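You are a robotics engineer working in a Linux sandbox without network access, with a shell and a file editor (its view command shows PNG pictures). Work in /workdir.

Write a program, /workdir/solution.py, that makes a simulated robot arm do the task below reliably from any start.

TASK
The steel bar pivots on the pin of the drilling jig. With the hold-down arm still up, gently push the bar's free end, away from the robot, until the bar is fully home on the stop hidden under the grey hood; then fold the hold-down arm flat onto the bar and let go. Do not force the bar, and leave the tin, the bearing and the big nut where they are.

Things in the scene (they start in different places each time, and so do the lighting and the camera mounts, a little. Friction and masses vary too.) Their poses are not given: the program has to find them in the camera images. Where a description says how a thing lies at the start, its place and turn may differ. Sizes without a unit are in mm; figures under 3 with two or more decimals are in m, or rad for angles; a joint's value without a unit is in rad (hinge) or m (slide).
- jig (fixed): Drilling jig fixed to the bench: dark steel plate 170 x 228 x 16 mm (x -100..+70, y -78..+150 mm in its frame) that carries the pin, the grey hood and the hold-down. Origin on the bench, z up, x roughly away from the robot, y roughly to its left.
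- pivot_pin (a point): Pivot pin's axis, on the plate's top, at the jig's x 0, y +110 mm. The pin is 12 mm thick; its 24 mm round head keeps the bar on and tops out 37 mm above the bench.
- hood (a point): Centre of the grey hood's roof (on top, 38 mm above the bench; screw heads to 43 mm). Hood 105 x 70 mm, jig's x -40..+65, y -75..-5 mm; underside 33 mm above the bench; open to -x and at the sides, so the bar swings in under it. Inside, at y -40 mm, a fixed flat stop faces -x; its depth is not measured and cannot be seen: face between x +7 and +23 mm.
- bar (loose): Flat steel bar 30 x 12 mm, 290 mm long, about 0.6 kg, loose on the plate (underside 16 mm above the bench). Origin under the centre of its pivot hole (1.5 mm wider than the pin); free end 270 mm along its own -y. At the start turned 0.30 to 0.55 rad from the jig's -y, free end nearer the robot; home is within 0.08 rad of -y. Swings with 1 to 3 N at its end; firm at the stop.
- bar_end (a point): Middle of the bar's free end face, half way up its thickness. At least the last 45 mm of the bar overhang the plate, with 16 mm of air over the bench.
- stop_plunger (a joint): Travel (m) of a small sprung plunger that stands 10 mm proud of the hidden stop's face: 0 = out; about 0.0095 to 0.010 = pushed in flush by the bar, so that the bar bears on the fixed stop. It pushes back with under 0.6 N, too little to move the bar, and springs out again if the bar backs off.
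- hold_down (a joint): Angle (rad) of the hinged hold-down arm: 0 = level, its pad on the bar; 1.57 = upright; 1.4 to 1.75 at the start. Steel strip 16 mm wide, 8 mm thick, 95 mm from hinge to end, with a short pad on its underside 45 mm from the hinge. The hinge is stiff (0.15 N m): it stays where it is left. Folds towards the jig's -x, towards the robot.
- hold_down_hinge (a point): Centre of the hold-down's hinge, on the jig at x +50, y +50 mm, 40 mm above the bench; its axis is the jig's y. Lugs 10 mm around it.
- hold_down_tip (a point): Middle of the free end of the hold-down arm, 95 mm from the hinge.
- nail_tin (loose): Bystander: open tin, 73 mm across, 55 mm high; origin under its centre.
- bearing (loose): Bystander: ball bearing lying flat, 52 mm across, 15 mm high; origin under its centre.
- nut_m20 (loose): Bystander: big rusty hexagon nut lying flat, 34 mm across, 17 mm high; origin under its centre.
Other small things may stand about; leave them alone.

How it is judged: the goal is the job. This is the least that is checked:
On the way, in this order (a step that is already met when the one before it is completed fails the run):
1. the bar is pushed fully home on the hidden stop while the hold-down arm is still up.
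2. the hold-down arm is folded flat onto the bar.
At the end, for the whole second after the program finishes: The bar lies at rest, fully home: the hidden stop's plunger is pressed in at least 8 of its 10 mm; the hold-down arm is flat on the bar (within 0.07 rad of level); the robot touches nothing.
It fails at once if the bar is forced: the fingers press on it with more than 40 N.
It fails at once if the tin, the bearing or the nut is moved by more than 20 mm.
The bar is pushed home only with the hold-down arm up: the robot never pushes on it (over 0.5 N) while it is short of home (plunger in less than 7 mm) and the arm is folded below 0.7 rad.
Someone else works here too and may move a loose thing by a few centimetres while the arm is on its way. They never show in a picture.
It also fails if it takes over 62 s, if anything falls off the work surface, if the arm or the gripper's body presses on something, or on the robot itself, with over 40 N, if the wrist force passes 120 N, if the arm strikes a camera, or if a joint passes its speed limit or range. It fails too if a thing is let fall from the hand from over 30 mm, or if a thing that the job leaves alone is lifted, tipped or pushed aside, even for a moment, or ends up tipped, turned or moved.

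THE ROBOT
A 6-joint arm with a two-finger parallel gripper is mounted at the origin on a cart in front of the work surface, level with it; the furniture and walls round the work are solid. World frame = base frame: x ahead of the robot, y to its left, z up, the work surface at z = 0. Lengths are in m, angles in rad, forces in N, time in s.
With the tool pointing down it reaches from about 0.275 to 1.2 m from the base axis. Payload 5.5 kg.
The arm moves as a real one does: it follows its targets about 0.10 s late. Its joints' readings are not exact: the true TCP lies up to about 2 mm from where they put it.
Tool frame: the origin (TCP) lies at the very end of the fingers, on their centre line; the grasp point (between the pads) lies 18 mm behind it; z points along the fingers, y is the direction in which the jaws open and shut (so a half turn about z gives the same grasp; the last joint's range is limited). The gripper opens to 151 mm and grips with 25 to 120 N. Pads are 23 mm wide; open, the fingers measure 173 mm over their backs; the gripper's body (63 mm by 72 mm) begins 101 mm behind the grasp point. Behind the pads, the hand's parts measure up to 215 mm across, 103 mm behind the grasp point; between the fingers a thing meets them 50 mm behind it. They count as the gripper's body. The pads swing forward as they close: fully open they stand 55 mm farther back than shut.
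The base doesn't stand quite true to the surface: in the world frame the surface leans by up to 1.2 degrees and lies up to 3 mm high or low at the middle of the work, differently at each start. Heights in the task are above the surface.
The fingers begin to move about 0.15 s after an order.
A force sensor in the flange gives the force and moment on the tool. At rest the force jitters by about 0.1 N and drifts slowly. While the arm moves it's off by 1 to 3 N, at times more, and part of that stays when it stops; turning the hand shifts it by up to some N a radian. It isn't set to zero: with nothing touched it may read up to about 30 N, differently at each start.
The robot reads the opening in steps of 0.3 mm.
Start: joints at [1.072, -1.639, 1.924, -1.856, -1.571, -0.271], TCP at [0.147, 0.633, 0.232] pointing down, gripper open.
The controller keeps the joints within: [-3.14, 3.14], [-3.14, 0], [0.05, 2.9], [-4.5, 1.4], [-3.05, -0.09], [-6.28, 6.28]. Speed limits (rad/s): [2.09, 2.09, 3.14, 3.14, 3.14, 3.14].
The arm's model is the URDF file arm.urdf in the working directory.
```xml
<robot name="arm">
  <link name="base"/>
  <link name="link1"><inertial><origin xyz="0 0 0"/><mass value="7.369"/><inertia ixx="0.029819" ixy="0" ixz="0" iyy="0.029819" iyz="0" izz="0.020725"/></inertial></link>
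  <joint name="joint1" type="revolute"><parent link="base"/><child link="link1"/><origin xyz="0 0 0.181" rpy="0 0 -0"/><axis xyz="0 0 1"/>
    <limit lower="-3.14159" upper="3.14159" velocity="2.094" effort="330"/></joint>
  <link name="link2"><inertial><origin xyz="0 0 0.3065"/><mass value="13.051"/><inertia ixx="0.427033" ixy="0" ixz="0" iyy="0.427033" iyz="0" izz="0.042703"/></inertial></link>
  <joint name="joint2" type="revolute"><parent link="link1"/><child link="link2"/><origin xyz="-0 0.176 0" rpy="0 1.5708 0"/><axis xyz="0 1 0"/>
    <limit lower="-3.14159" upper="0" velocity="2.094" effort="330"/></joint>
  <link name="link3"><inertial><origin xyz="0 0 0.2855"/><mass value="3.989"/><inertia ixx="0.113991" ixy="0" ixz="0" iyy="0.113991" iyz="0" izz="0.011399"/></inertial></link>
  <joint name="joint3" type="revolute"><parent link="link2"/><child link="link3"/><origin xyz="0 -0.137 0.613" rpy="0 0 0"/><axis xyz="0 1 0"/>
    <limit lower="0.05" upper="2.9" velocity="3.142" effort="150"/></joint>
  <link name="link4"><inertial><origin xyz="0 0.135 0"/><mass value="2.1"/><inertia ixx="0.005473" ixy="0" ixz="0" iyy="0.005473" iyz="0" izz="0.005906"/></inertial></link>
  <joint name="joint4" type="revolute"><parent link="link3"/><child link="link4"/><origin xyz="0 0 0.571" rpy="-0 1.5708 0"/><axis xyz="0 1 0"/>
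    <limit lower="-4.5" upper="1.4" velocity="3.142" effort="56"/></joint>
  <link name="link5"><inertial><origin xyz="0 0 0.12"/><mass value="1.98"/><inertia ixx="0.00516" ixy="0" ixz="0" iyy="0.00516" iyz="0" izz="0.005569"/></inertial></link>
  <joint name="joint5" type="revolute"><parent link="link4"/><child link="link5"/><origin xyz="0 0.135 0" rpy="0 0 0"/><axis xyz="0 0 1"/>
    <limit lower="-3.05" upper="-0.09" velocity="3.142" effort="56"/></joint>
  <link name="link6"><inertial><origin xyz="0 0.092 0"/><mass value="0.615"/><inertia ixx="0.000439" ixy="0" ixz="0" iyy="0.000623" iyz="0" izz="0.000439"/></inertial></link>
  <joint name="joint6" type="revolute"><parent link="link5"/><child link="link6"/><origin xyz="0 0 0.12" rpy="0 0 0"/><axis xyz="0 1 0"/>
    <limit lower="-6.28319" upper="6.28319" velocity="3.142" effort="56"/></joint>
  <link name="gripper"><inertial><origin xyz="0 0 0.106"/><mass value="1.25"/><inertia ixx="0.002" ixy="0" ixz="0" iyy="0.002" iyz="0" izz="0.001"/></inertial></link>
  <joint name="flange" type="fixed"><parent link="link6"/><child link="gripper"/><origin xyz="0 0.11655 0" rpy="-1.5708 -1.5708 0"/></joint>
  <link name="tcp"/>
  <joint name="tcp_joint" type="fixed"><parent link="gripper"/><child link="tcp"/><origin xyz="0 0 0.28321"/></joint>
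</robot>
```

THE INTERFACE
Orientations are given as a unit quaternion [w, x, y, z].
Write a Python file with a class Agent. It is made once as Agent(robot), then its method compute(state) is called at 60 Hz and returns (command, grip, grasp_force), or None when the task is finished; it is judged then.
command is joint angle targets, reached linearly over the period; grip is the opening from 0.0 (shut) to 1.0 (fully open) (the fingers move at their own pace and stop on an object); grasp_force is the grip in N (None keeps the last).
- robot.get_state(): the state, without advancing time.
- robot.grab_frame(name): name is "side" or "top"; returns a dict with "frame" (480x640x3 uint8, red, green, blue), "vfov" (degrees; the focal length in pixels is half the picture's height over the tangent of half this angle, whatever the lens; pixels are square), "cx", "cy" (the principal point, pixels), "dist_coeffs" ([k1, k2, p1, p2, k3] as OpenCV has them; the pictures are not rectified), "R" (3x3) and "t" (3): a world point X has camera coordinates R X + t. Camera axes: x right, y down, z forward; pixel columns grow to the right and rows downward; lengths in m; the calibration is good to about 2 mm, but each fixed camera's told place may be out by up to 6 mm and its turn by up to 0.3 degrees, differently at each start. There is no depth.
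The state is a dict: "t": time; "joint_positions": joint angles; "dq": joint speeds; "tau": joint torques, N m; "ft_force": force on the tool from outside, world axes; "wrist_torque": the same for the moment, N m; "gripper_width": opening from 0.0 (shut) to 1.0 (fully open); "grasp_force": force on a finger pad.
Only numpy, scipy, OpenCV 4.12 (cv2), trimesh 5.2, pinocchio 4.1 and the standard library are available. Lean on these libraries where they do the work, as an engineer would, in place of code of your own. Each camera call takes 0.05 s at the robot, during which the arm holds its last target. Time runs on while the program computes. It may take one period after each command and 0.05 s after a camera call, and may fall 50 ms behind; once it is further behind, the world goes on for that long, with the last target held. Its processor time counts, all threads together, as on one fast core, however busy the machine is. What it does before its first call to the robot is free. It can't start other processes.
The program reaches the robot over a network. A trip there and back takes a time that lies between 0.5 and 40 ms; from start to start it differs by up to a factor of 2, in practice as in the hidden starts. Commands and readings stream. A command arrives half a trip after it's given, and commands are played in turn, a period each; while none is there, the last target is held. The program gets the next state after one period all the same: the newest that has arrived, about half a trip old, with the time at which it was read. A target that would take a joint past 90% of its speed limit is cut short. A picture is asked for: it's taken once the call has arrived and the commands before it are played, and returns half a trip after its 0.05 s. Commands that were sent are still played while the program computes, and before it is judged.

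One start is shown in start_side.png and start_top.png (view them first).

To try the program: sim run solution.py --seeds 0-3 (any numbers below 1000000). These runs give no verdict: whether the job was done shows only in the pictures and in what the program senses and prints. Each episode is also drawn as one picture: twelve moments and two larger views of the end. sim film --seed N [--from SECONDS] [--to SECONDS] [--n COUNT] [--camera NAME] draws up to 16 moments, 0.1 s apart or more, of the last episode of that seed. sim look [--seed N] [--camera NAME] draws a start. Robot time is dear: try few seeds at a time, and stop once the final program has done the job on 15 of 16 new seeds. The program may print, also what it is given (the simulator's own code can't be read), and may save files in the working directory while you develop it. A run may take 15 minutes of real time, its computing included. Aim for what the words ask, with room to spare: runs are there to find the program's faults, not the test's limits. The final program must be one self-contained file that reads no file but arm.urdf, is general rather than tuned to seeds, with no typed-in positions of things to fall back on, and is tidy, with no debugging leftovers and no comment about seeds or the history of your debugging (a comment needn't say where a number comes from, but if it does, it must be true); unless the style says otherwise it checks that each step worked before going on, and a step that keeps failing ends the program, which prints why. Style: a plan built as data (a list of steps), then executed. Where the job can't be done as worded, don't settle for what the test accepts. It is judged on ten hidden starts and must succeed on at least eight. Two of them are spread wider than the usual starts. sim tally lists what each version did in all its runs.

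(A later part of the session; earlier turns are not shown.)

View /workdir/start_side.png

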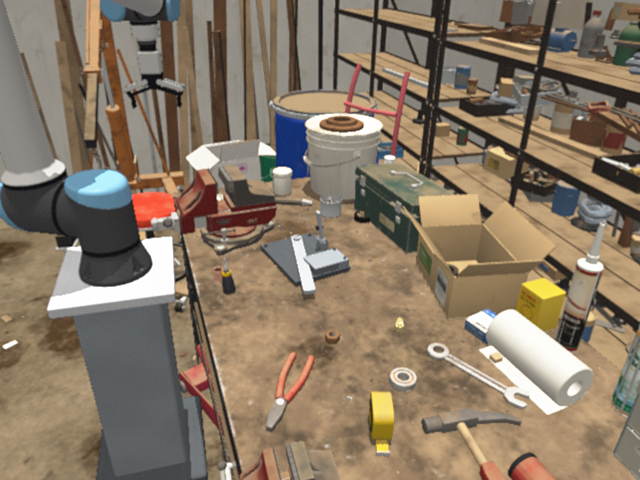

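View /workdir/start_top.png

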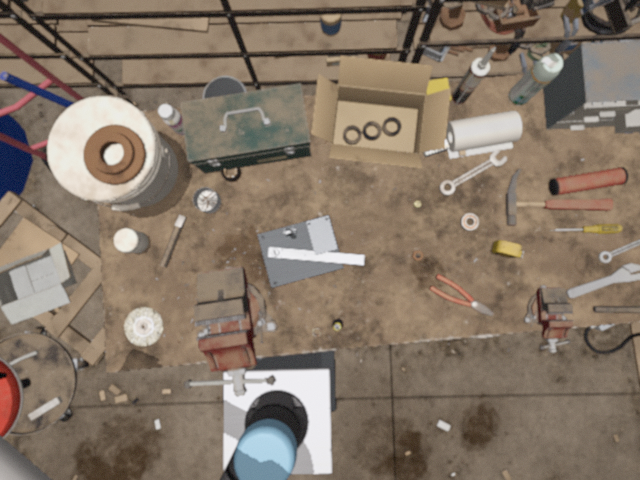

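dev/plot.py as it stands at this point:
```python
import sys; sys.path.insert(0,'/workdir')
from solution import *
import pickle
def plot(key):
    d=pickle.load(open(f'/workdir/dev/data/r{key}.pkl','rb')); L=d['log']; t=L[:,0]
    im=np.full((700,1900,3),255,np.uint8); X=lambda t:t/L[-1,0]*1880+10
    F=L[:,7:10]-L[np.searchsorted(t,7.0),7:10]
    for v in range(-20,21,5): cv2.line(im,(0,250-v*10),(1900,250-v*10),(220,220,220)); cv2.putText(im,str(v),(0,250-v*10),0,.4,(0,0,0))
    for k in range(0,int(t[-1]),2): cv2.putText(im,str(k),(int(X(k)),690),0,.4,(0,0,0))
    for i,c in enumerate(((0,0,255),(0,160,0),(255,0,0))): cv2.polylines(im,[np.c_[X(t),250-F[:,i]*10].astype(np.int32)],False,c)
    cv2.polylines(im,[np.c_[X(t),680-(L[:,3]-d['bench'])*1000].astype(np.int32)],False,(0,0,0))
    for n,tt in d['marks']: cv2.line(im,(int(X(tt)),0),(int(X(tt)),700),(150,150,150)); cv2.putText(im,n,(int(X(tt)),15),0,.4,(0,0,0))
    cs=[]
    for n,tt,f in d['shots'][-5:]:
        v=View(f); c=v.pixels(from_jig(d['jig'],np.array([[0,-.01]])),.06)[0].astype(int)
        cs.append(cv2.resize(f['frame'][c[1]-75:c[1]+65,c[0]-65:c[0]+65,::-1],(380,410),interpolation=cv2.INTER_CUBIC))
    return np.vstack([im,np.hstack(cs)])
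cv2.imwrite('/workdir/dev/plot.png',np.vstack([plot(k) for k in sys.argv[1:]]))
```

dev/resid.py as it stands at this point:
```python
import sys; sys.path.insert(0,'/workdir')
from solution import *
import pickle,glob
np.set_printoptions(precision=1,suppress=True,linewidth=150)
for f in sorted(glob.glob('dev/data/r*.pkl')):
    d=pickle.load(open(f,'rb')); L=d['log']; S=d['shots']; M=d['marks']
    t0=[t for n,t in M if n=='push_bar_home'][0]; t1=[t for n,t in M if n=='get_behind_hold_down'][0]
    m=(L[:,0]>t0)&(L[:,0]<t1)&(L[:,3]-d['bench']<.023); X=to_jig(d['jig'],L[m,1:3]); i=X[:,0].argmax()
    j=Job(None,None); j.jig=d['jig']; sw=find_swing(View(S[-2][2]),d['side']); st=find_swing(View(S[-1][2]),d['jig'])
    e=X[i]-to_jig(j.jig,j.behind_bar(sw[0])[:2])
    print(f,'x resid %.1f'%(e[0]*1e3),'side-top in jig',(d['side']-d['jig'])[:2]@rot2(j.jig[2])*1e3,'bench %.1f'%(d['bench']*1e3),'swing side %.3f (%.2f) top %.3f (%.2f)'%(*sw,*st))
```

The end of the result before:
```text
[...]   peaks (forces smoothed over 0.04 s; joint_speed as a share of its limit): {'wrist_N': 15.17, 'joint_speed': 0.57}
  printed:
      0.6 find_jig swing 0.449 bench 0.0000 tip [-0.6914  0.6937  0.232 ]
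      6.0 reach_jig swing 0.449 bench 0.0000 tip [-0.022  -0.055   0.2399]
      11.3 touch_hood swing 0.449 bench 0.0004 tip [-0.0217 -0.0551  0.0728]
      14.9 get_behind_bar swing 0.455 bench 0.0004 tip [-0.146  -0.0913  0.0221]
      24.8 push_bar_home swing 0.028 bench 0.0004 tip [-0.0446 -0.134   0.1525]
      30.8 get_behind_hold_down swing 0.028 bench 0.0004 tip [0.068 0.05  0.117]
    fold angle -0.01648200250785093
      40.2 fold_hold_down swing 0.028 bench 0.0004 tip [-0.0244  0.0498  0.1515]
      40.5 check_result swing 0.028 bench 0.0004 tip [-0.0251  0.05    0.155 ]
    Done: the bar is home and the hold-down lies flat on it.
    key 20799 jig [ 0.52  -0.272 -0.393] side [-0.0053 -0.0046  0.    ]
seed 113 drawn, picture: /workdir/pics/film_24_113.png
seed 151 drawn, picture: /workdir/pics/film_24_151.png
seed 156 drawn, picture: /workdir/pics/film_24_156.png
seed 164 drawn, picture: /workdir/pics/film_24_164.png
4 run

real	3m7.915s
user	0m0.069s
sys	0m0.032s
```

```bash
cd /workdir; python3 dev/plot.py 63851 19178; cat solution.py
```

View /workdir/dev/plot.png

```text
"""Swing the steel bar home on the drilling jig, then fold the hold-down onto it.

The cameras give the jig's place and the bar's angle, a touch on the hood gives the
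height, and the wrist force tells when the bar and the hold-down have arrived.
Units are m, rad, N and s. A jig pose is (x, y, yaw) in the world. The bar's "swing"
is its angle from the jig's -y, positive with the free end towards the robot.
"""
from collections import deque
from typing import Callable, NamedTuple

import cv2
import numpy as np
import pinocchio as pin
from scipy import ndimage, optimize

# The jig in its own frame. Rectangles are (x min, x max, y min, y max).
PLATE, PLATE_TOP = (-0.100, 0.070, -0.078, 0.150), 0.016
HOOD, HOOD_TOP = (-0.040, 0.065, -0.075, -0.005), 0.038
PIVOT = np.array([0.0, 0.110])
BAR, BAR_TOP = (-0.015, 0.015, -0.270, 0.020), 0.028  # about the pivot
HOME_SWING = 0.08
HINGE = np.array([0.050, 0.050, 0.040])
STRIP_LENGTH, STRIP_HALF_THICKNESS = 0.095, 0.004  # the hold-down arm
STRIP_RAISED = (1.40, 1.75)

# The robot.
PERIOD = 1 / 60
FINGERTIP = np.array([(x, y, 0.0) for x in (-0.0115, 0.0115) for y in (-0.011, 0.011)])  # corners, shut
WRIST_OFFSET = 0.174  # of the wrist's centre, to the left of the base axis
TOOL_LENGTH = 0.400  # from the wrist's centre to the fingertips
GRIP_FORCE = 25.0
FOLD_OPENING = 0.04  # widens the fingertips, with a gap too narrow for the hold-down
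SEARCH_AREA = (0.15, 1.05, -0.70, 0.45)
FRONT = (0.45, 0.0)  # a way point that keeps the hand's travel off the base

# The shoulder meets the bench vice when the base turns to about -0.8. To reach further
# right the hand leans instead, which keeps the wrist on the left.
BASE_TURN_USUAL, BASE_TURN_LEAST = -0.65, -0.74
ARM_LEFT = np.array([-np.sin(BASE_TURN_USUAL), np.cos(BASE_TURN_USUAL)])
FLAT_SIDE_YAW = BASE_TURN_USUAL + np.pi / 2  # turns the hand's flat side to that lean
# Tall things line the back of the bench, so beyond this x the hand leans towards the robot.
UPRIGHT_REACH = 0.64
MAX_LEAN, MAX_LEAN_BACK = 0.75, 0.50

# The motions. Heights are those of the fingertips above the bench.
TRAVEL_HEIGHT = 0.36
ARRIVAL_HEIGHT = 0.24
CLEAR_HEIGHT = 0.155  # over the upright hold-down
HOVER_HEIGHT = 0.08
PUSH_HEIGHT = 0.021  # on the bar's side, but over the nut and the bearing
TOUCH_SPOT = (-0.022, -0.055)  # on the hood's roof, away from the hold-down
PUSH_RADIUS = 0.245
FOLD_RADIUS_UP, FOLD_RADIUS_FLAT = 0.076, 0.088  # ends clear of the screw head behind the pad
PLACE_MARGIN = 0.015  # allowance for the cameras' and the arm's errors
TURN_SPEED = 0.6
SWEEP_SPEED = 0.030
LOWER_SPEED = 0.010
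CREEP_SPEED = 0.007
TOUCH_SPEED = 0.004
TOUCH_FORCE = 6.0
SEAT_FORCE = 8.0  # on top of the force that it takes to move the thing
JAM_FORCE = 14.0


class StepFailed(Exception):
    """A step's check did not hold."""


def require(condition, reason):
    if not condition:
        raise StepFailed(reason)


# ---------------------------------------------------------------- geometry

def rot2(angle):
    return np.array([[np.cos(angle), -np.sin(angle)], [np.sin(angle), np.cos(angle)]])


def from_jig(pose, xy):
    return np.asarray(xy) @ rot2(pose[2]).T + pose[:2]


def to_jig(pose, xy):
    return (np.asarray(xy) - pose[:2]) @ rot2(pose[2])


def from_bar(swing, xy):
    return np.asarray(xy) @ rot2(swing) + PIVOT


def to_bar(swing, xy):
    return (np.asarray(xy) - PIVOT) @ rot2(-swing)


def inside(rect, xy, margin=0.0):
    low, high = np.array(rect[::2]) - margin, np.array(rect[1::2]) + margin
    return ((xy > low) & (xy < high)).all(-1)


def grid(rect, step):
    axes = np.arange(rect[0], rect[1], step), np.arange(rect[2], rect[3], step)
    return np.stack(np.meshgrid(*axes, indexing="ij"), -1)


def edge_pairs(rect, step=0.005, gap=0.003):
    """Points just inside [0] and just outside [1] a rectangle's edges."""
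    x0, x1, y0, y1 = rect
    xs, ys = np.arange(x0 + step, x1 - step / 2, step), np.arange(y0 + step, y1 - step / 2, step)
    rows = [(x, y, 0, out) for y, out in ((y0, -gap), (y1, gap)) for x in xs]
    rows += [(x, y, out, 0) for x, out in ((x0, -gap), (x1, gap)) for y in ys]
    points, outward = np.hsplit(np.array(rows), 2)
    return np.stack([points - outward, points + outward])


PLATE_EDGES, HOOD_EDGES, BAR_EDGES = edge_pairs(PLATE), edge_pairs(HOOD), edge_pairs(BAR)


# ---------------------------------------------------------------- vision

class View:
    """A calibrated picture, as maps of lightness and of greyness (the bench is brown)."""

    def __init__(self, shot):
        rgb = cv2.GaussianBlur(shot["frame"].astype(np.float32), (0, 0), 0.6) + 8.0
        self.light = np.log(rgb.mean(2))
        self.grey = 2 * np.log(rgb[..., 2] / rgb[..., 0])
        self.steel = self.light + 0.5 * self.grey  # stands out in the arm's shadow too
        focal = rgb.shape[0] / 2 / np.tan(np.radians(shot["vfov"]) / 2)
        rotation, shift = np.array(shot["R"], float), np.array(shot["t"], float)
        matrix = np.array([[focal, 0, shot["cx"]], [0, focal, shot["cy"]], [0, 0, 1]])
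        self.camera = cv2.Rodrigues(rotation)[0], shift, matrix, np.array(shot["dist_coeffs"], float)
        self.eye = -rotation.T @ shift

    def pixels(self, xy, z):
        points = np.insert(xy.reshape(-1, 2), 2, z, axis=1)
        return cv2.projectPoints(points, *self.camera)[0].reshape(xy.shape)

    def sample(self, image, xy, z):
        columns, rows = np.moveaxis(self.pixels(xy, z), -1, 0)
        return ndimage.map_coordinates(image, [rows, columns], order=1, mode="nearest")

    def contrast(self, image, pose, pairs, z):
        """How clearly the image steps down across edges given in the jig's frame, -1 to 1."""
        inner, outer = self.sample(image, from_jig(pose, pairs), z)
        return np.tanh((inner - outer) / 0.8).mean()

    def bar_edges(self, pose, swing):
        """Those edges of the bar that the hood neither covers nor hides from this camera."""
        points = from_bar(swing, BAR_EDGES.mean(0))
        share = (HOOD_TOP - BAR_TOP) / (self.eye[2] - BAR_TOP)
        at_roof = points + share * (to_jig(pose, self.eye[:2]) - points)
        return BAR_EDGES[:, ~(inside(HOOD, points, 0.005) | inside(HOOD, at_roof, 0.005))]

    def bar_contrast(self, pose, swing, edges):
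        return self.contrast(self.steel, pose, from_bar(swing, edges), BAR_TOP)


def match_jig(view):
    """Rough jig pose and its score: a grey plate that carries a light hood."""
    cell, half = 0.005, 0.19
    bench = grid(SEARCH_AREA, cell)
    grey, light = (view.sample(image, bench, BAR_TOP) for image in (view.grey, view.light))
    patch = grid((-half, half + cell / 2) * 2, cell)
    matches = []
    for yaw in np.arange(-1.0, 1.0, 0.05):
        xy = patch @ rot2(yaw)
        plate, hood = inside(PLATE, xy), inside(HOOD, xy)
        swing = np.arctan2(PIVOT[0] - xy[..., 0], PIVOT[1] - xy[..., 1])
        never_bar = hood | (plate & ((swing < 0.1) | (swing > 0.75)))
        score = 1.0
        for image, shape, mask, floor in ((grey, plate, inside(PLATE, xy, 0.03), 0.0), (light, hood, never_bar, 0.4)):
            match = cv2.matchTemplate(image, np.float32(shape), cv2.TM_CCOEFF_NORMED, mask=np.float32(mask))
            score = score * (floor + (1 - floor) * np.nan_to_num(match, posinf=0, neginf=0).clip(0, 1))
        best = np.unravel_index(score.argmax(), score.shape)
        matches.append((np.r_[bench[best] + half, yaw], score[best]))
    return max(matches, key=lambda match: match[1])


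def find_swing(view, pose):
    """The bar's swing and the contrast of its edges."""
    rough = max(np.arange(-0.15, 0.9, 0.02), key=lambda s: view.bar_contrast(pose, s, view.bar_edges(pose, s)))
    edges = view.bar_edges(pose, rough)
    fit = optimize.minimize_scalar(lambda s: -view.bar_contrast(pose, s, edges), method="bounded",
                                   bounds=(rough - 0.02, rough + 0.02), options={"xatol": 1e-4})
    return fit.x, -fit.fun


def climb(score, start, steps):
    """The parameters near start that give the highest score."""
    options = {"initial_simplex": np.vstack([start, start + np.diag(steps)]), "xatol": 2e-4}
    return optimize.minimize(lambda p: -score(p), start, method="Nelder-Mead", options=options).x


def refine_jig(view, pose):
    """Jig pose and swing, fitted to the edges of plate, hood and bar as seen from above."""
    swing, _ = find_swing(view, pose)
    bar = view.bar_edges(pose, swing)
    hood = HOOD_EDGES[:, ~inside(BAR, to_bar(swing, HOOD_EDGES[1]), 0.006)]

    def score(p):
        return (view.contrast(view.grey, p, PLATE_EDGES, PLATE_TOP)
                + view.contrast(view.light, p, hood, HOOD_TOP) + view.bar_contrast(p, p[3], bar))

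    fit = climb(score, np.r_[pose, swing], [0.003, 0.003, 0.02, 0.02])
    return fit[:3], fit[3]


def align_jig(view, pose, swing):
    """The jig pose, shifted to absorb another camera's calibration error."""
    bar = view.bar_edges(pose, swing)

    def score(shift):
        p = pose + np.r_[shift, 0]
        return view.contrast(view.light, p, HOOD_EDGES, HOOD_TOP) + view.bar_contrast(p, swing, bar)

    rough = max(grid((-0.030, 0.031, -0.054, 0.055), 0.006).reshape(-1, 2), key=score)
    return pose + np.r_[climb(score, rough, [0.003, 0.003]), 0]


def find_hold_down(view, pose):
    """The raised hold-down's angle, from its bright end face."""
    def score(angle):
        x, y, z = HINGE + STRIP_LENGTH * np.array([-np.cos(angle), 0.0, np.sin(angle)])
        tip, *beside = view.sample(view.steel, from_jig(pose, [(x, y), (x - 0.009, y), (x + 0.009, y)]), z)
        return tip - max(beside)

    return max(np.linspace(*STRIP_RAISED, 19), key=score)


# ---------------------------------------------------------------- motion

def ramp(length):
    """max(length, 0) with a rounded corner."""
    return 0.01 * np.logaddexp(0.0, length / 0.01)


def tool_rotation(position, yaw):
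    """The hand points down, turned by yaw, and leans as far as the furniture requires."""
    shortfall = WRIST_OFFSET - ARM_LEFT @ position[:2]
    most_ahead = max(2 * (UPRIGHT_REACH - position[0]), -TOOL_LENGTH * np.sin(MAX_LEAN_BACK))
    ahead = most_ahead - ramp(most_ahead - ARM_LEFT[0] * ramp(shortfall))
    left = ramp((shortfall - ARM_LEFT[0] * ahead) / ARM_LEFT[1])
    shift = np.hypot(ahead, left)
    lean = np.arcsin(min(shift / TOOL_LENGTH, np.sin(MAX_LEAN)))
    return pin.exp3(lean * np.array([-left, ahead, 0.0]) / shift) @ pin.rpy.rpyToMatrix(np.pi, 0.0, yaw)


def finger_reach(position, yaw, direction, overlap):
    """How far the lowest stretch (overlap) of the fingers stands out from the TCP in a level direction."""
    rotation = tool_rotation(position, yaw)
    overhang = max(0.0, rotation[:, 2] @ direction / rotation[2, 2]) * overlap
    return (FINGERTIP @ rotation.T @ direction).max() + overhang


def tip_drop(rotation):
    """From the TCP down to the level of the fingertips' lowest corner."""
    return np.array([0.0, 0.0, (FINGERTIP @ rotation[2]).min()])


class Arm:
    """Moves as generators of joint targets. A position is the TCP's x, y and the fingertips' lowest z."""

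    def __init__(self):
        self.model = pin.buildModelFromUrdf("arm.urdf")
        self.data = self.model.createData()
        self.frame = self.model.getFrameId("tcp")
        self.forces = deque(maxlen=12)
        self.state = self.joints = self.target = self.yaw = None
        self.opening = 0.0

    def update(self, state):
        self.state = state
        self.forces.append(np.array(state["ft_force"]))
        if self.joints is None:
            self.joints = np.array(state["joint_positions"], float)
            pose = self.forward(self.joints)
            self.target, self.yaw = pose.translation, np.arctan2(pose.rotation[1, 0], pose.rotation[0, 0])

    def forward(self, joints):
        pin.framesForwardKinematics(self.model, self.data, joints)
        return self.data.oMf[self.frame].copy()

    def position(self):
        pose = self.forward(np.array(self.state["joint_positions"], float))
        return pose.translation + tip_drop(pose.rotation)

    def force(self, samples):
        return np.mean(list(self.forces)[-samples:], axis=0)

    def aim(self, position, yaw):
        """Joint targets for a tool pose near the previous one."""
        position = np.array(position)
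        rotation = tool_rotation(position, yaw)
        goal = pin.SE3(rotation, position - tip_drop(rotation))
        joints = self.joints
        for _ in range(3):
            error = pin.log6(self.forward(joints).actInv(goal)).vector
            jacobian = pin.computeFrameJacobian(self.model, self.data, joints, self.frame, pin.LOCAL)
            joints = joints + np.linalg.solve(jacobian, error)
        require((joints > self.model.lowerPositionLimit).all() and (joints < self.model.upperPositionLimit).all()
                and (abs(joints - self.joints) < 0.8 * PERIOD * self.model.velocityLimit).all(), "out of reach")
        require(joints[0] > BASE_TURN_LEAST, "the shoulder would meet the vice")
        self.joints, self.target, self.yaw = joints, position, yaw
        return joints

    def wait(self, duration):
        for _ in range(round(duration / PERIOD)):
            yield self.joints

    def rest_force(self):
        """Let the arm settle and return the force reading."""
        yield from self.wait(0.45)
        return self.force(self.forces.maxlen)

    def move(self, goal, speed=0.15, yaw=None):
        """A smooth straight move through free space, at a mean speed."""
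        start, start_yaw = self.target, self.yaw
        turn = 0.0 if yaw is None else (yaw - start_yaw + np.pi / 2) % np.pi - np.pi / 2
        twist = pin.log3(tool_rotation(start, start_yaw).T @ tool_rotation(goal, start_yaw + turn))
        duration = max(np.linalg.norm(goal - start) / speed, np.linalg.norm(twist) / TURN_SPEED, 0.4)
        for u in np.linspace(0, 1, round(duration / PERIOD) + 1)[1:]:
            share = u ** 3 * (10 - 15 * u + 6 * u * u)
            yield self.aim(start + share * (goal - start), start_yaw + share * turn)

    def feel(self, path, speed, zero, limit):
        """Follow a polyline until the force differs from zero by limit; return whether it did."""
        path = np.vstack([self.target, path])
        lengths = np.r_[0, np.cumsum(np.linalg.norm(np.diff(path, axis=0), axis=1))]
        for gone in np.linspace(0, lengths[-1], int(lengths[-1] / (speed * PERIOD)) + 2)[1:]:
            if np.linalg.norm(self.force(2) - zero) > limit:
                return True
            yield self.aim([np.interp(gone, lengths, axis) for axis in path.T], self.yaw)
        return False

    def lower(self, goal, top):
        """Come down beside a thing whose top is at a given z; return whether the way was blocked."""
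        yield from self.move(np.r_[goal[:2], top + 0.008], 0.08)
        zero = yield from self.rest_force()
        return (yield from self.feel(goal, LOWER_SPEED, zero, TOUCH_FORCE))

    def press(self, sweep, creep, creep_speed):
        """Drive a thing along sweep, then slowly along creep; return whether it came to a stop."""
        zero = yield from self.rest_force()
        if (yield from self.feel(sweep, SWEEP_SPEED, zero, JAM_FORCE)):
            return True
        zero = yield from self.rest_force()
        return (yield from self.feel(creep, creep_speed, zero, SEAT_FORCE))


# ---------------------------------------------------------------- the job

class Job:
    """The steps, and what they learn about the scene."""

    def __init__(self, robot, arm):
        self.robot, self.arm = robot, arm
        self.jig = self.jig_in_side_view = self.swing = self.hold_down = None
        self.bench_height = 0.0

    def world(self, x, y, height):
        return np.r_[from_jig(self.jig, (x, y)), height + self.bench_height]

    def heading(self, angle=0.0):
        """The world direction at an angle from the jig's x."""
        return np.r_[rot2(self.jig[2] + angle)[:, 0], 0.0]

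    def fingertip(self):
        """Where the fingertips are, in the jig's frame."""
        position = self.arm.position()
        return np.r_[to_jig(self.jig, position[:2]), position[2] - self.bench_height]

    def behind_bar(self, swing, gap=0.0, height=PUSH_HEIGHT):
        """The fingertips' place when they stand a gap from the robot's side of the bar."""
        side = self.world(*from_bar(swing, (BAR[0], -PUSH_RADIUS)), height)
        ahead = self.heading(-swing)
        return side - ahead * (finger_reach(side, FLAT_SIDE_YAW, ahead, BAR_TOP - PUSH_HEIGHT) + gap)

    def behind_strip(self, angle):
        """The fingertips' place when their lower edge bears on the back of the hold-down."""
        radius = np.interp(angle, (0.0, 1.2), (FOLD_RADIUS_FLAT, FOLD_RADIUS_UP))
        x, z = rot2(-angle) @ (-radius, STRIP_HALF_THICKNESS)
        return self.world(HINGE[0] + x + FINGERTIP[:, 0].max(), HINGE[1], HINGE[2] + z)

    def fold_start(self):
        """The fingertips' place when they stand just clear behind the raised hold-down."""
        x, _ = rot2(-self.hold_down) @ (-STRIP_LENGTH, STRIP_HALF_THICKNESS)
        back = np.r_[from_jig(self.jig, (HINGE[0] + x, HINGE[1])), self.behind_strip(self.hold_down)[2]]
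        clear = back + PLACE_MARGIN * self.heading()
        return clear + self.heading() * finger_reach(clear, self.jig[2], -self.heading(), STRIP_LENGTH - FOLD_RADIUS_UP)

    def rise(self, height, speed=0.15):
        goal = np.r_[self.arm.target[:2], height + self.bench_height]
        if goal[2] > self.arm.target[2] + 0.001:
            yield from self.arm.move(goal, speed)

    def look_at_bar(self):
        swing, contrast = find_swing(View(self.robot.grab_frame("side")), self.jig_in_side_view)
        require(contrast > 0.1, "the bar is not to be seen")
        return swing

    def find_jig(self):
        top, side = View(self.robot.grab_frame("top")), View(self.robot.grab_frame("side"))
        rough, score = match_jig(top)
        require(score > 0.25, "no jig in the top picture")
        self.jig, self.swing = refine_jig(top, rough)
        self.jig_in_side_view = align_jig(side, self.jig, self.swing)
        swing, _ = find_swing(side, self.jig_in_side_view)
        require(abs(swing - self.swing) < 0.05, "the cameras disagree about the bar")
        # The larger angle is the safe one: the fingers then come down further behind it.
        self.hold_down = max(find_hold_down(top, self.jig), find_hold_down(side, self.jig_in_side_view))
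        yield from self.arm.wait(0.1)

    def reach_jig(self):
        yield from self.rise(TRAVEL_HEIGHT, 0.2)
        yield from self.arm.move(np.r_[FRONT, TRAVEL_HEIGHT], 0.25, FLAT_SIDE_YAW)
        goal = self.world(*TOUCH_SPOT, ARRIVAL_HEIGHT)
        yield from self.arm.move(goal, 0.2)
        yield from self.arm.wait(0.2)
        require(np.linalg.norm(self.arm.position() - goal) < 0.01, "the arm did not arrive")
        require(self.arm.state["gripper_width"] < 0.03, "the fingers did not shut")

    def touch_hood(self):
        above = np.r_[self.arm.target[:2], HOOD_TOP + 0.014]
        yield from self.arm.move(above, 0.2)
        zero = yield from self.arm.rest_force()
        touched = yield from self.arm.feel(above - (0, 0, 0.028), TOUCH_SPEED, zero, TOUCH_FORCE)
        height = self.arm.position()[2] - HOOD_TOP
        yield from self.rise(HOVER_HEIGHT)
        require(touched and height < 0.012, "the hood's roof was not felt at its height")
        self.bench_height = height

    def get_behind_bar(self):
        yield from self.rise(HOVER_HEIGHT)
        for _ in range(3):
            yield from self.arm.move(self.behind_bar(self.swing, PLACE_MARGIN, HOVER_HEIGHT))
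            yield from self.arm.wait(0.2)
            before, self.swing = self.swing, self.look_at_bar()
            if abs(self.swing - before) < 0.02:
                break
        blocked = yield from self.arm.lower(self.behind_bar(self.swing, PLACE_MARGIN), BAR_TOP + self.bench_height)
        if blocked:
            yield from self.rise(HOVER_HEIGHT)
        require(not blocked, "the fingers met something on the way down")

    def push_bar_home(self):
        near = HOME_SWING + PLACE_MARGIN / PUSH_RADIUS
        sweep = [self.arm.target] + [self.behind_bar(s) for s in np.arange(self.swing, near, -0.01)]
        creep = [self.behind_bar(s) for s in np.linspace(min(self.swing, near), -near, 20)]
        stopped = yield from self.arm.press(sweep, creep, CREEP_SPEED)
        pressing = yield from self.arm.rest_force()
        yield from self.arm.move(self.arm.target - 0.008 * self.heading())
        released = yield from self.arm.rest_force()
        yield from self.rise(CLEAR_HEIGHT)
        self.swing = self.look_at_bar()
        require(stopped and np.linalg.norm(pressing - released) > TOUCH_FORCE, "no firm stop was felt")
        require(abs(self.swing) < HOME_SWING + 0.04, "the bar stopped short of home")

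    def get_behind_hold_down(self):
        yield from self.rise(CLEAR_HEIGHT)
        self.arm.opening = FOLD_OPENING
        start = self.fold_start()
        yield from self.arm.move(np.r_[start[:2], self.arm.target[2]], yaw=self.jig[2])
        blocked = yield from self.arm.lower(start, HINGE[2] + STRIP_LENGTH + self.bench_height)
        if blocked:
            self.hold_down = max(self.hold_down + 0.08, STRIP_RAISED[1])  # stand further back on the next try
            yield from self.rise(CLEAR_HEIGHT)
        require(not blocked, "the fingers met something on the way down")

    def fold_hold_down(self):
        arc = [self.behind_strip(angle) for angle in np.linspace(self.hold_down, 0.15, 30)]
        stopped = yield from self.arm.press(arc, self.behind_strip(-0.14), TOUCH_SPEED)
        angle = (self.fingertip()[2] - HINGE[2] - STRIP_HALF_THICKNESS) / FOLD_RADIUS_FLAT
        print("fold angle", angle)
        yield from self.rise(CLEAR_HEIGHT)
        require(stopped and -0.12 < angle < 0.07, "the hold-down did not come to rest level")

    def check_result(self):
        yield from self.arm.wait(0.3)
        require(self.look_at_bar() < self.swing + 0.025, "the bar has left the stop")


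class Step(NamedTuple):
    name: str
    actions: tuple[Callable, ...]
    tries: int


PLAN = [
    Step("find the jig", (Job.find_jig,), 3),
    Step("reach over the jig", (Job.reach_jig,), 2),
    Step("measure the height on the hood", (Job.touch_hood,), 2),
    Step("push the bar home", (Job.get_behind_bar, Job.push_bar_home), 3),
    Step("fold the hold-down", (Job.get_behind_hold_down, Job.fold_hold_down), 3),
    Step("check the result", (Job.check_result,), 2),
]


def execute(plan, job):
    """Run the steps in turn, and give up at one that fails all its tries."""
    for step in plan:
        for _ in range(step.tries):
            try:
                for action in step.actions:
                    yield from action(job)
                break
            except StepFailed as reason:
                print(f"Could not {step.name}: {reason}.")
        else:
            print(f"Giving up: '{step.name}' failed {step.tries} times.")
            return
    print("Done: the bar is home and the hold-down lies flat on it.")


class Agent:
    def __init__(self, robot):
        self.arm = Arm()
        self.commands = execute(PLAN, Job(robot, self.arm))

    def compute(self, state):
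        self.arm.update(state)
        joints = next(self.commands, None)
        return None if joints is None else (joints, self.arm.opening, GRIP_FORCE)
```

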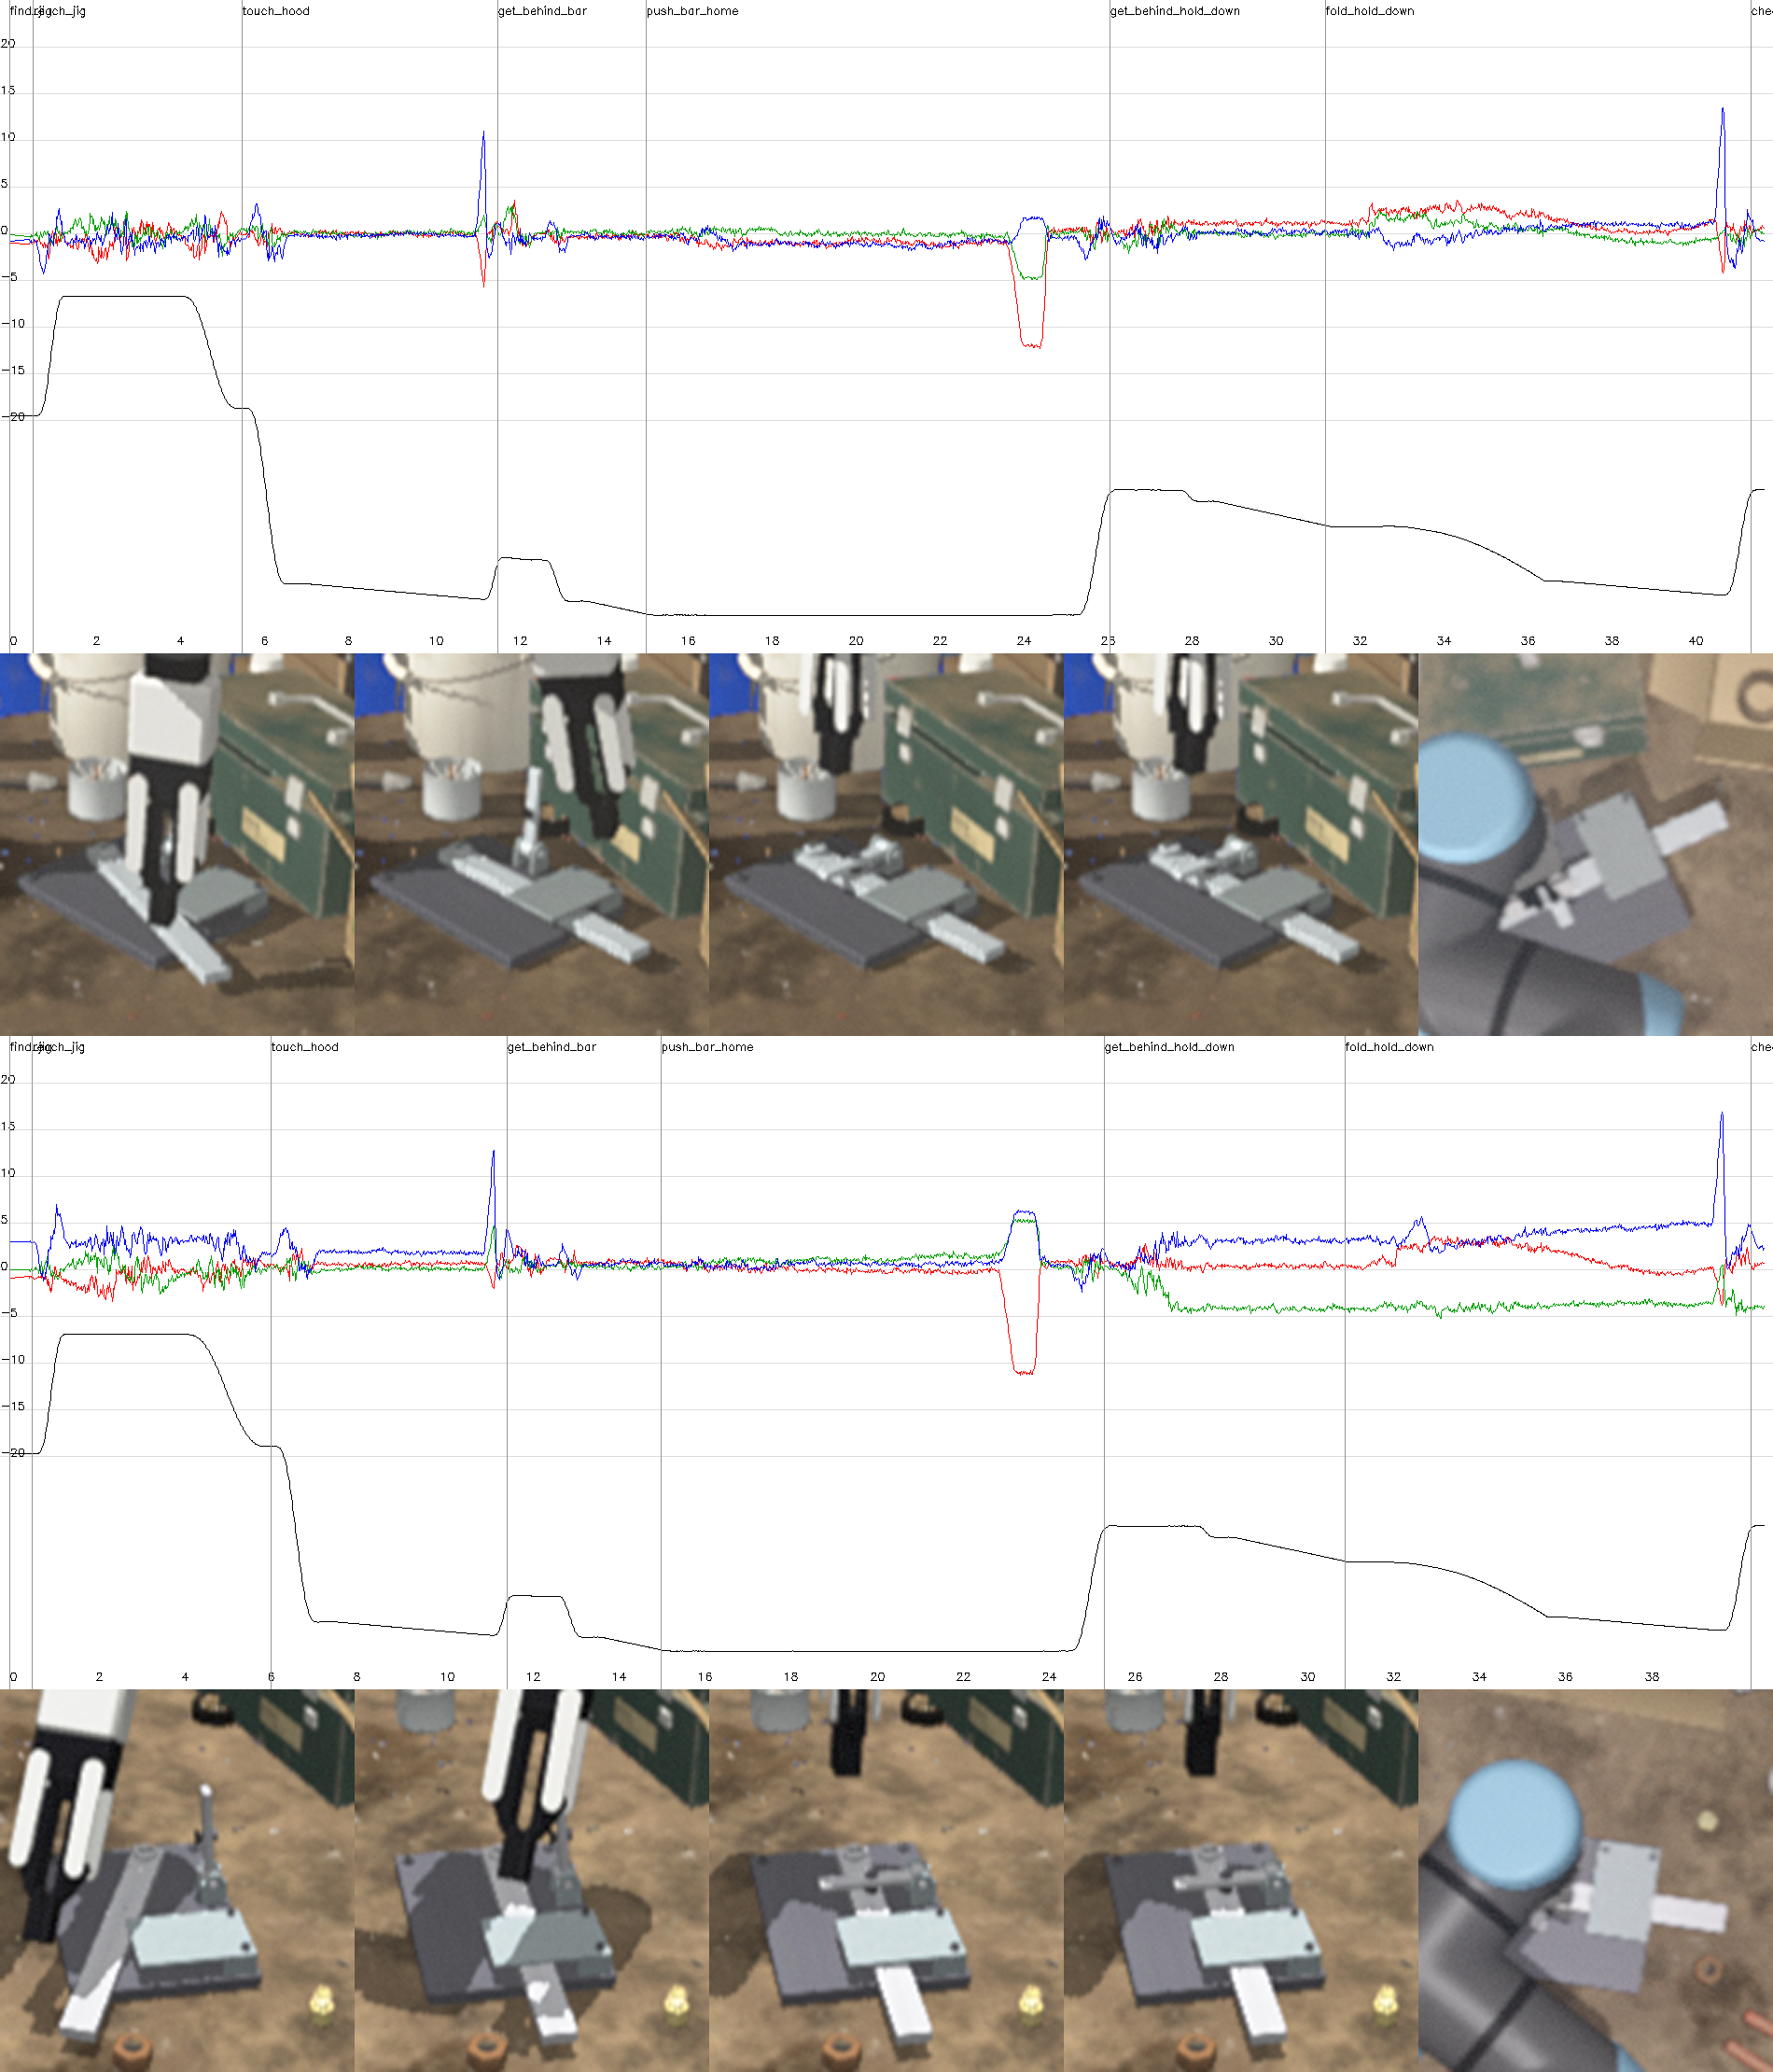

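```bash
cd /workdir; cat > dev/t9.py <<'E'
import sys; sys.path.insert(0,'/workdir')
from solution import *
import pickle,glob
for f in sorted(glob.glob('dev/data/r*.pkl')):
    d=pickle.load(open(f,'rb'))
    print(f,' '.join('%.3f(%.2f)'%find_swing(View(s),d['side']) for n,t,s in d['shots'] if n=='side'))
E
python3 dev/t9.py
cat > dev/inject.py <<'E'

def spoil(job):
    job.swing-=0.15
    yield from job.arm.wait(.05)
def reprobe(job):
    yield from job.arm.wait(8)
PLAN[3:4]=[Step("spoil",(spoil,),1),PLAN[3],Step("wait",(reprobe,),1),PLAN[3]]
PLAN[-2:]=[]
E
cat solution.py dev/inject.py dev/logger.py > dev/logged.py; sim run dev/logged.py --seeds 170
```

```text
dev/data/r10618.pkl 0.416(0.48) 0.413(0.16) 0.019(0.33) 0.020(0.29) 0.020(0.29)
dev/data/r19178.pkl 0.398(0.54) 0.397(0.53) 0.005(0.49) 0.004(0.46) 0.004(0.46)
dev/data/r20799.pkl 0.454(0.36) 0.455(0.42) 0.028(0.61) 0.027(0.49) 0.027(0.49)
dev/data/r36190.pkl 0.497(0.61) 0.497(0.60) 0.002(0.54) 0.002(0.46) 0.002(0.47)
dev/data/r40957.pkl 0.552(0.51) 0.552(0.39) -0.016(0.29) -0.030(0.33)
dev/data/r63851.pkl 0.317(0.31) 0.318(0.34) 0.025(0.22) 0.025(0.21) 0.025(0.21)
dev/data/r65931.pkl 0.327(0.64) 0.329(0.41) 0.026(0.42) 0.027(0.44) 0.027(0.44)
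dev/data/r71701.pkl 0.509(0.48) 0.506(0.29) -0.017(0.31) -0.016(0.24) -0.016(0.24)
dev/data/r94087.pkl 0.346(0.62) 0.345(0.58) 0.047(0.53) 0.049(0.47) 0.049(0.47)
dev/data/r94502.pkl 0.513(0.54) 0.510(0.42) -0.010(0.44) -0.020(0.31) -0.020(0.31)
seed 170: ran (44.09 s, 0.32 s of it while the program computed)
  peaks (forces smoothed over 0.04 s; joint_speed as a share of its limit): {'wrist_N': 12.6, 'joint_speed': 0.57}
  printed:
      0.6 find_jig swing 0.330 bench 0.0000 tip [-0.0311  0.8664  0.232 ]
      5.5 reach_jig swing 0.330 bench 0.0000 tip [-0.022  -0.055   0.2399]
      11.6 touch_hood swing 0.330 bench -0.0028 tip [-0.0218 -0.0553  0.0756]
      11.7 spoil swing 0.180 bench -0.0028 tip [-0.0216 -0.0556  0.0805]
      16.4 get_behind_bar swing 0.377 bench -0.0028 tip [-0.133  -0.1009  0.0221]
      26.1 push_bar_home swing 0.030 bench -0.0028 tip [-0.0452 -0.1344  0.1526]
      34.2 reprobe swing 0.030 bench -0.0028 tip [-0.0455 -0.1339  0.155 ]
      37.5 get_behind_bar swing 0.028 bench -0.0028 tip [-0.0516 -0.1337  0.0221]
      42.6 push_bar_home swing 0.029 bench -0.0028 tip [-0.0454 -0.1345  0.1526]
    Done: the bar is home and the hold-down lies flat on it.
    key 52906 jig [ 0.618 -0.095  0.538] side [ 0.0001 -0.0001  0.    ]
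seed 170 drawn, picture: /workdir/pics/film_25_170.png
1 run
```

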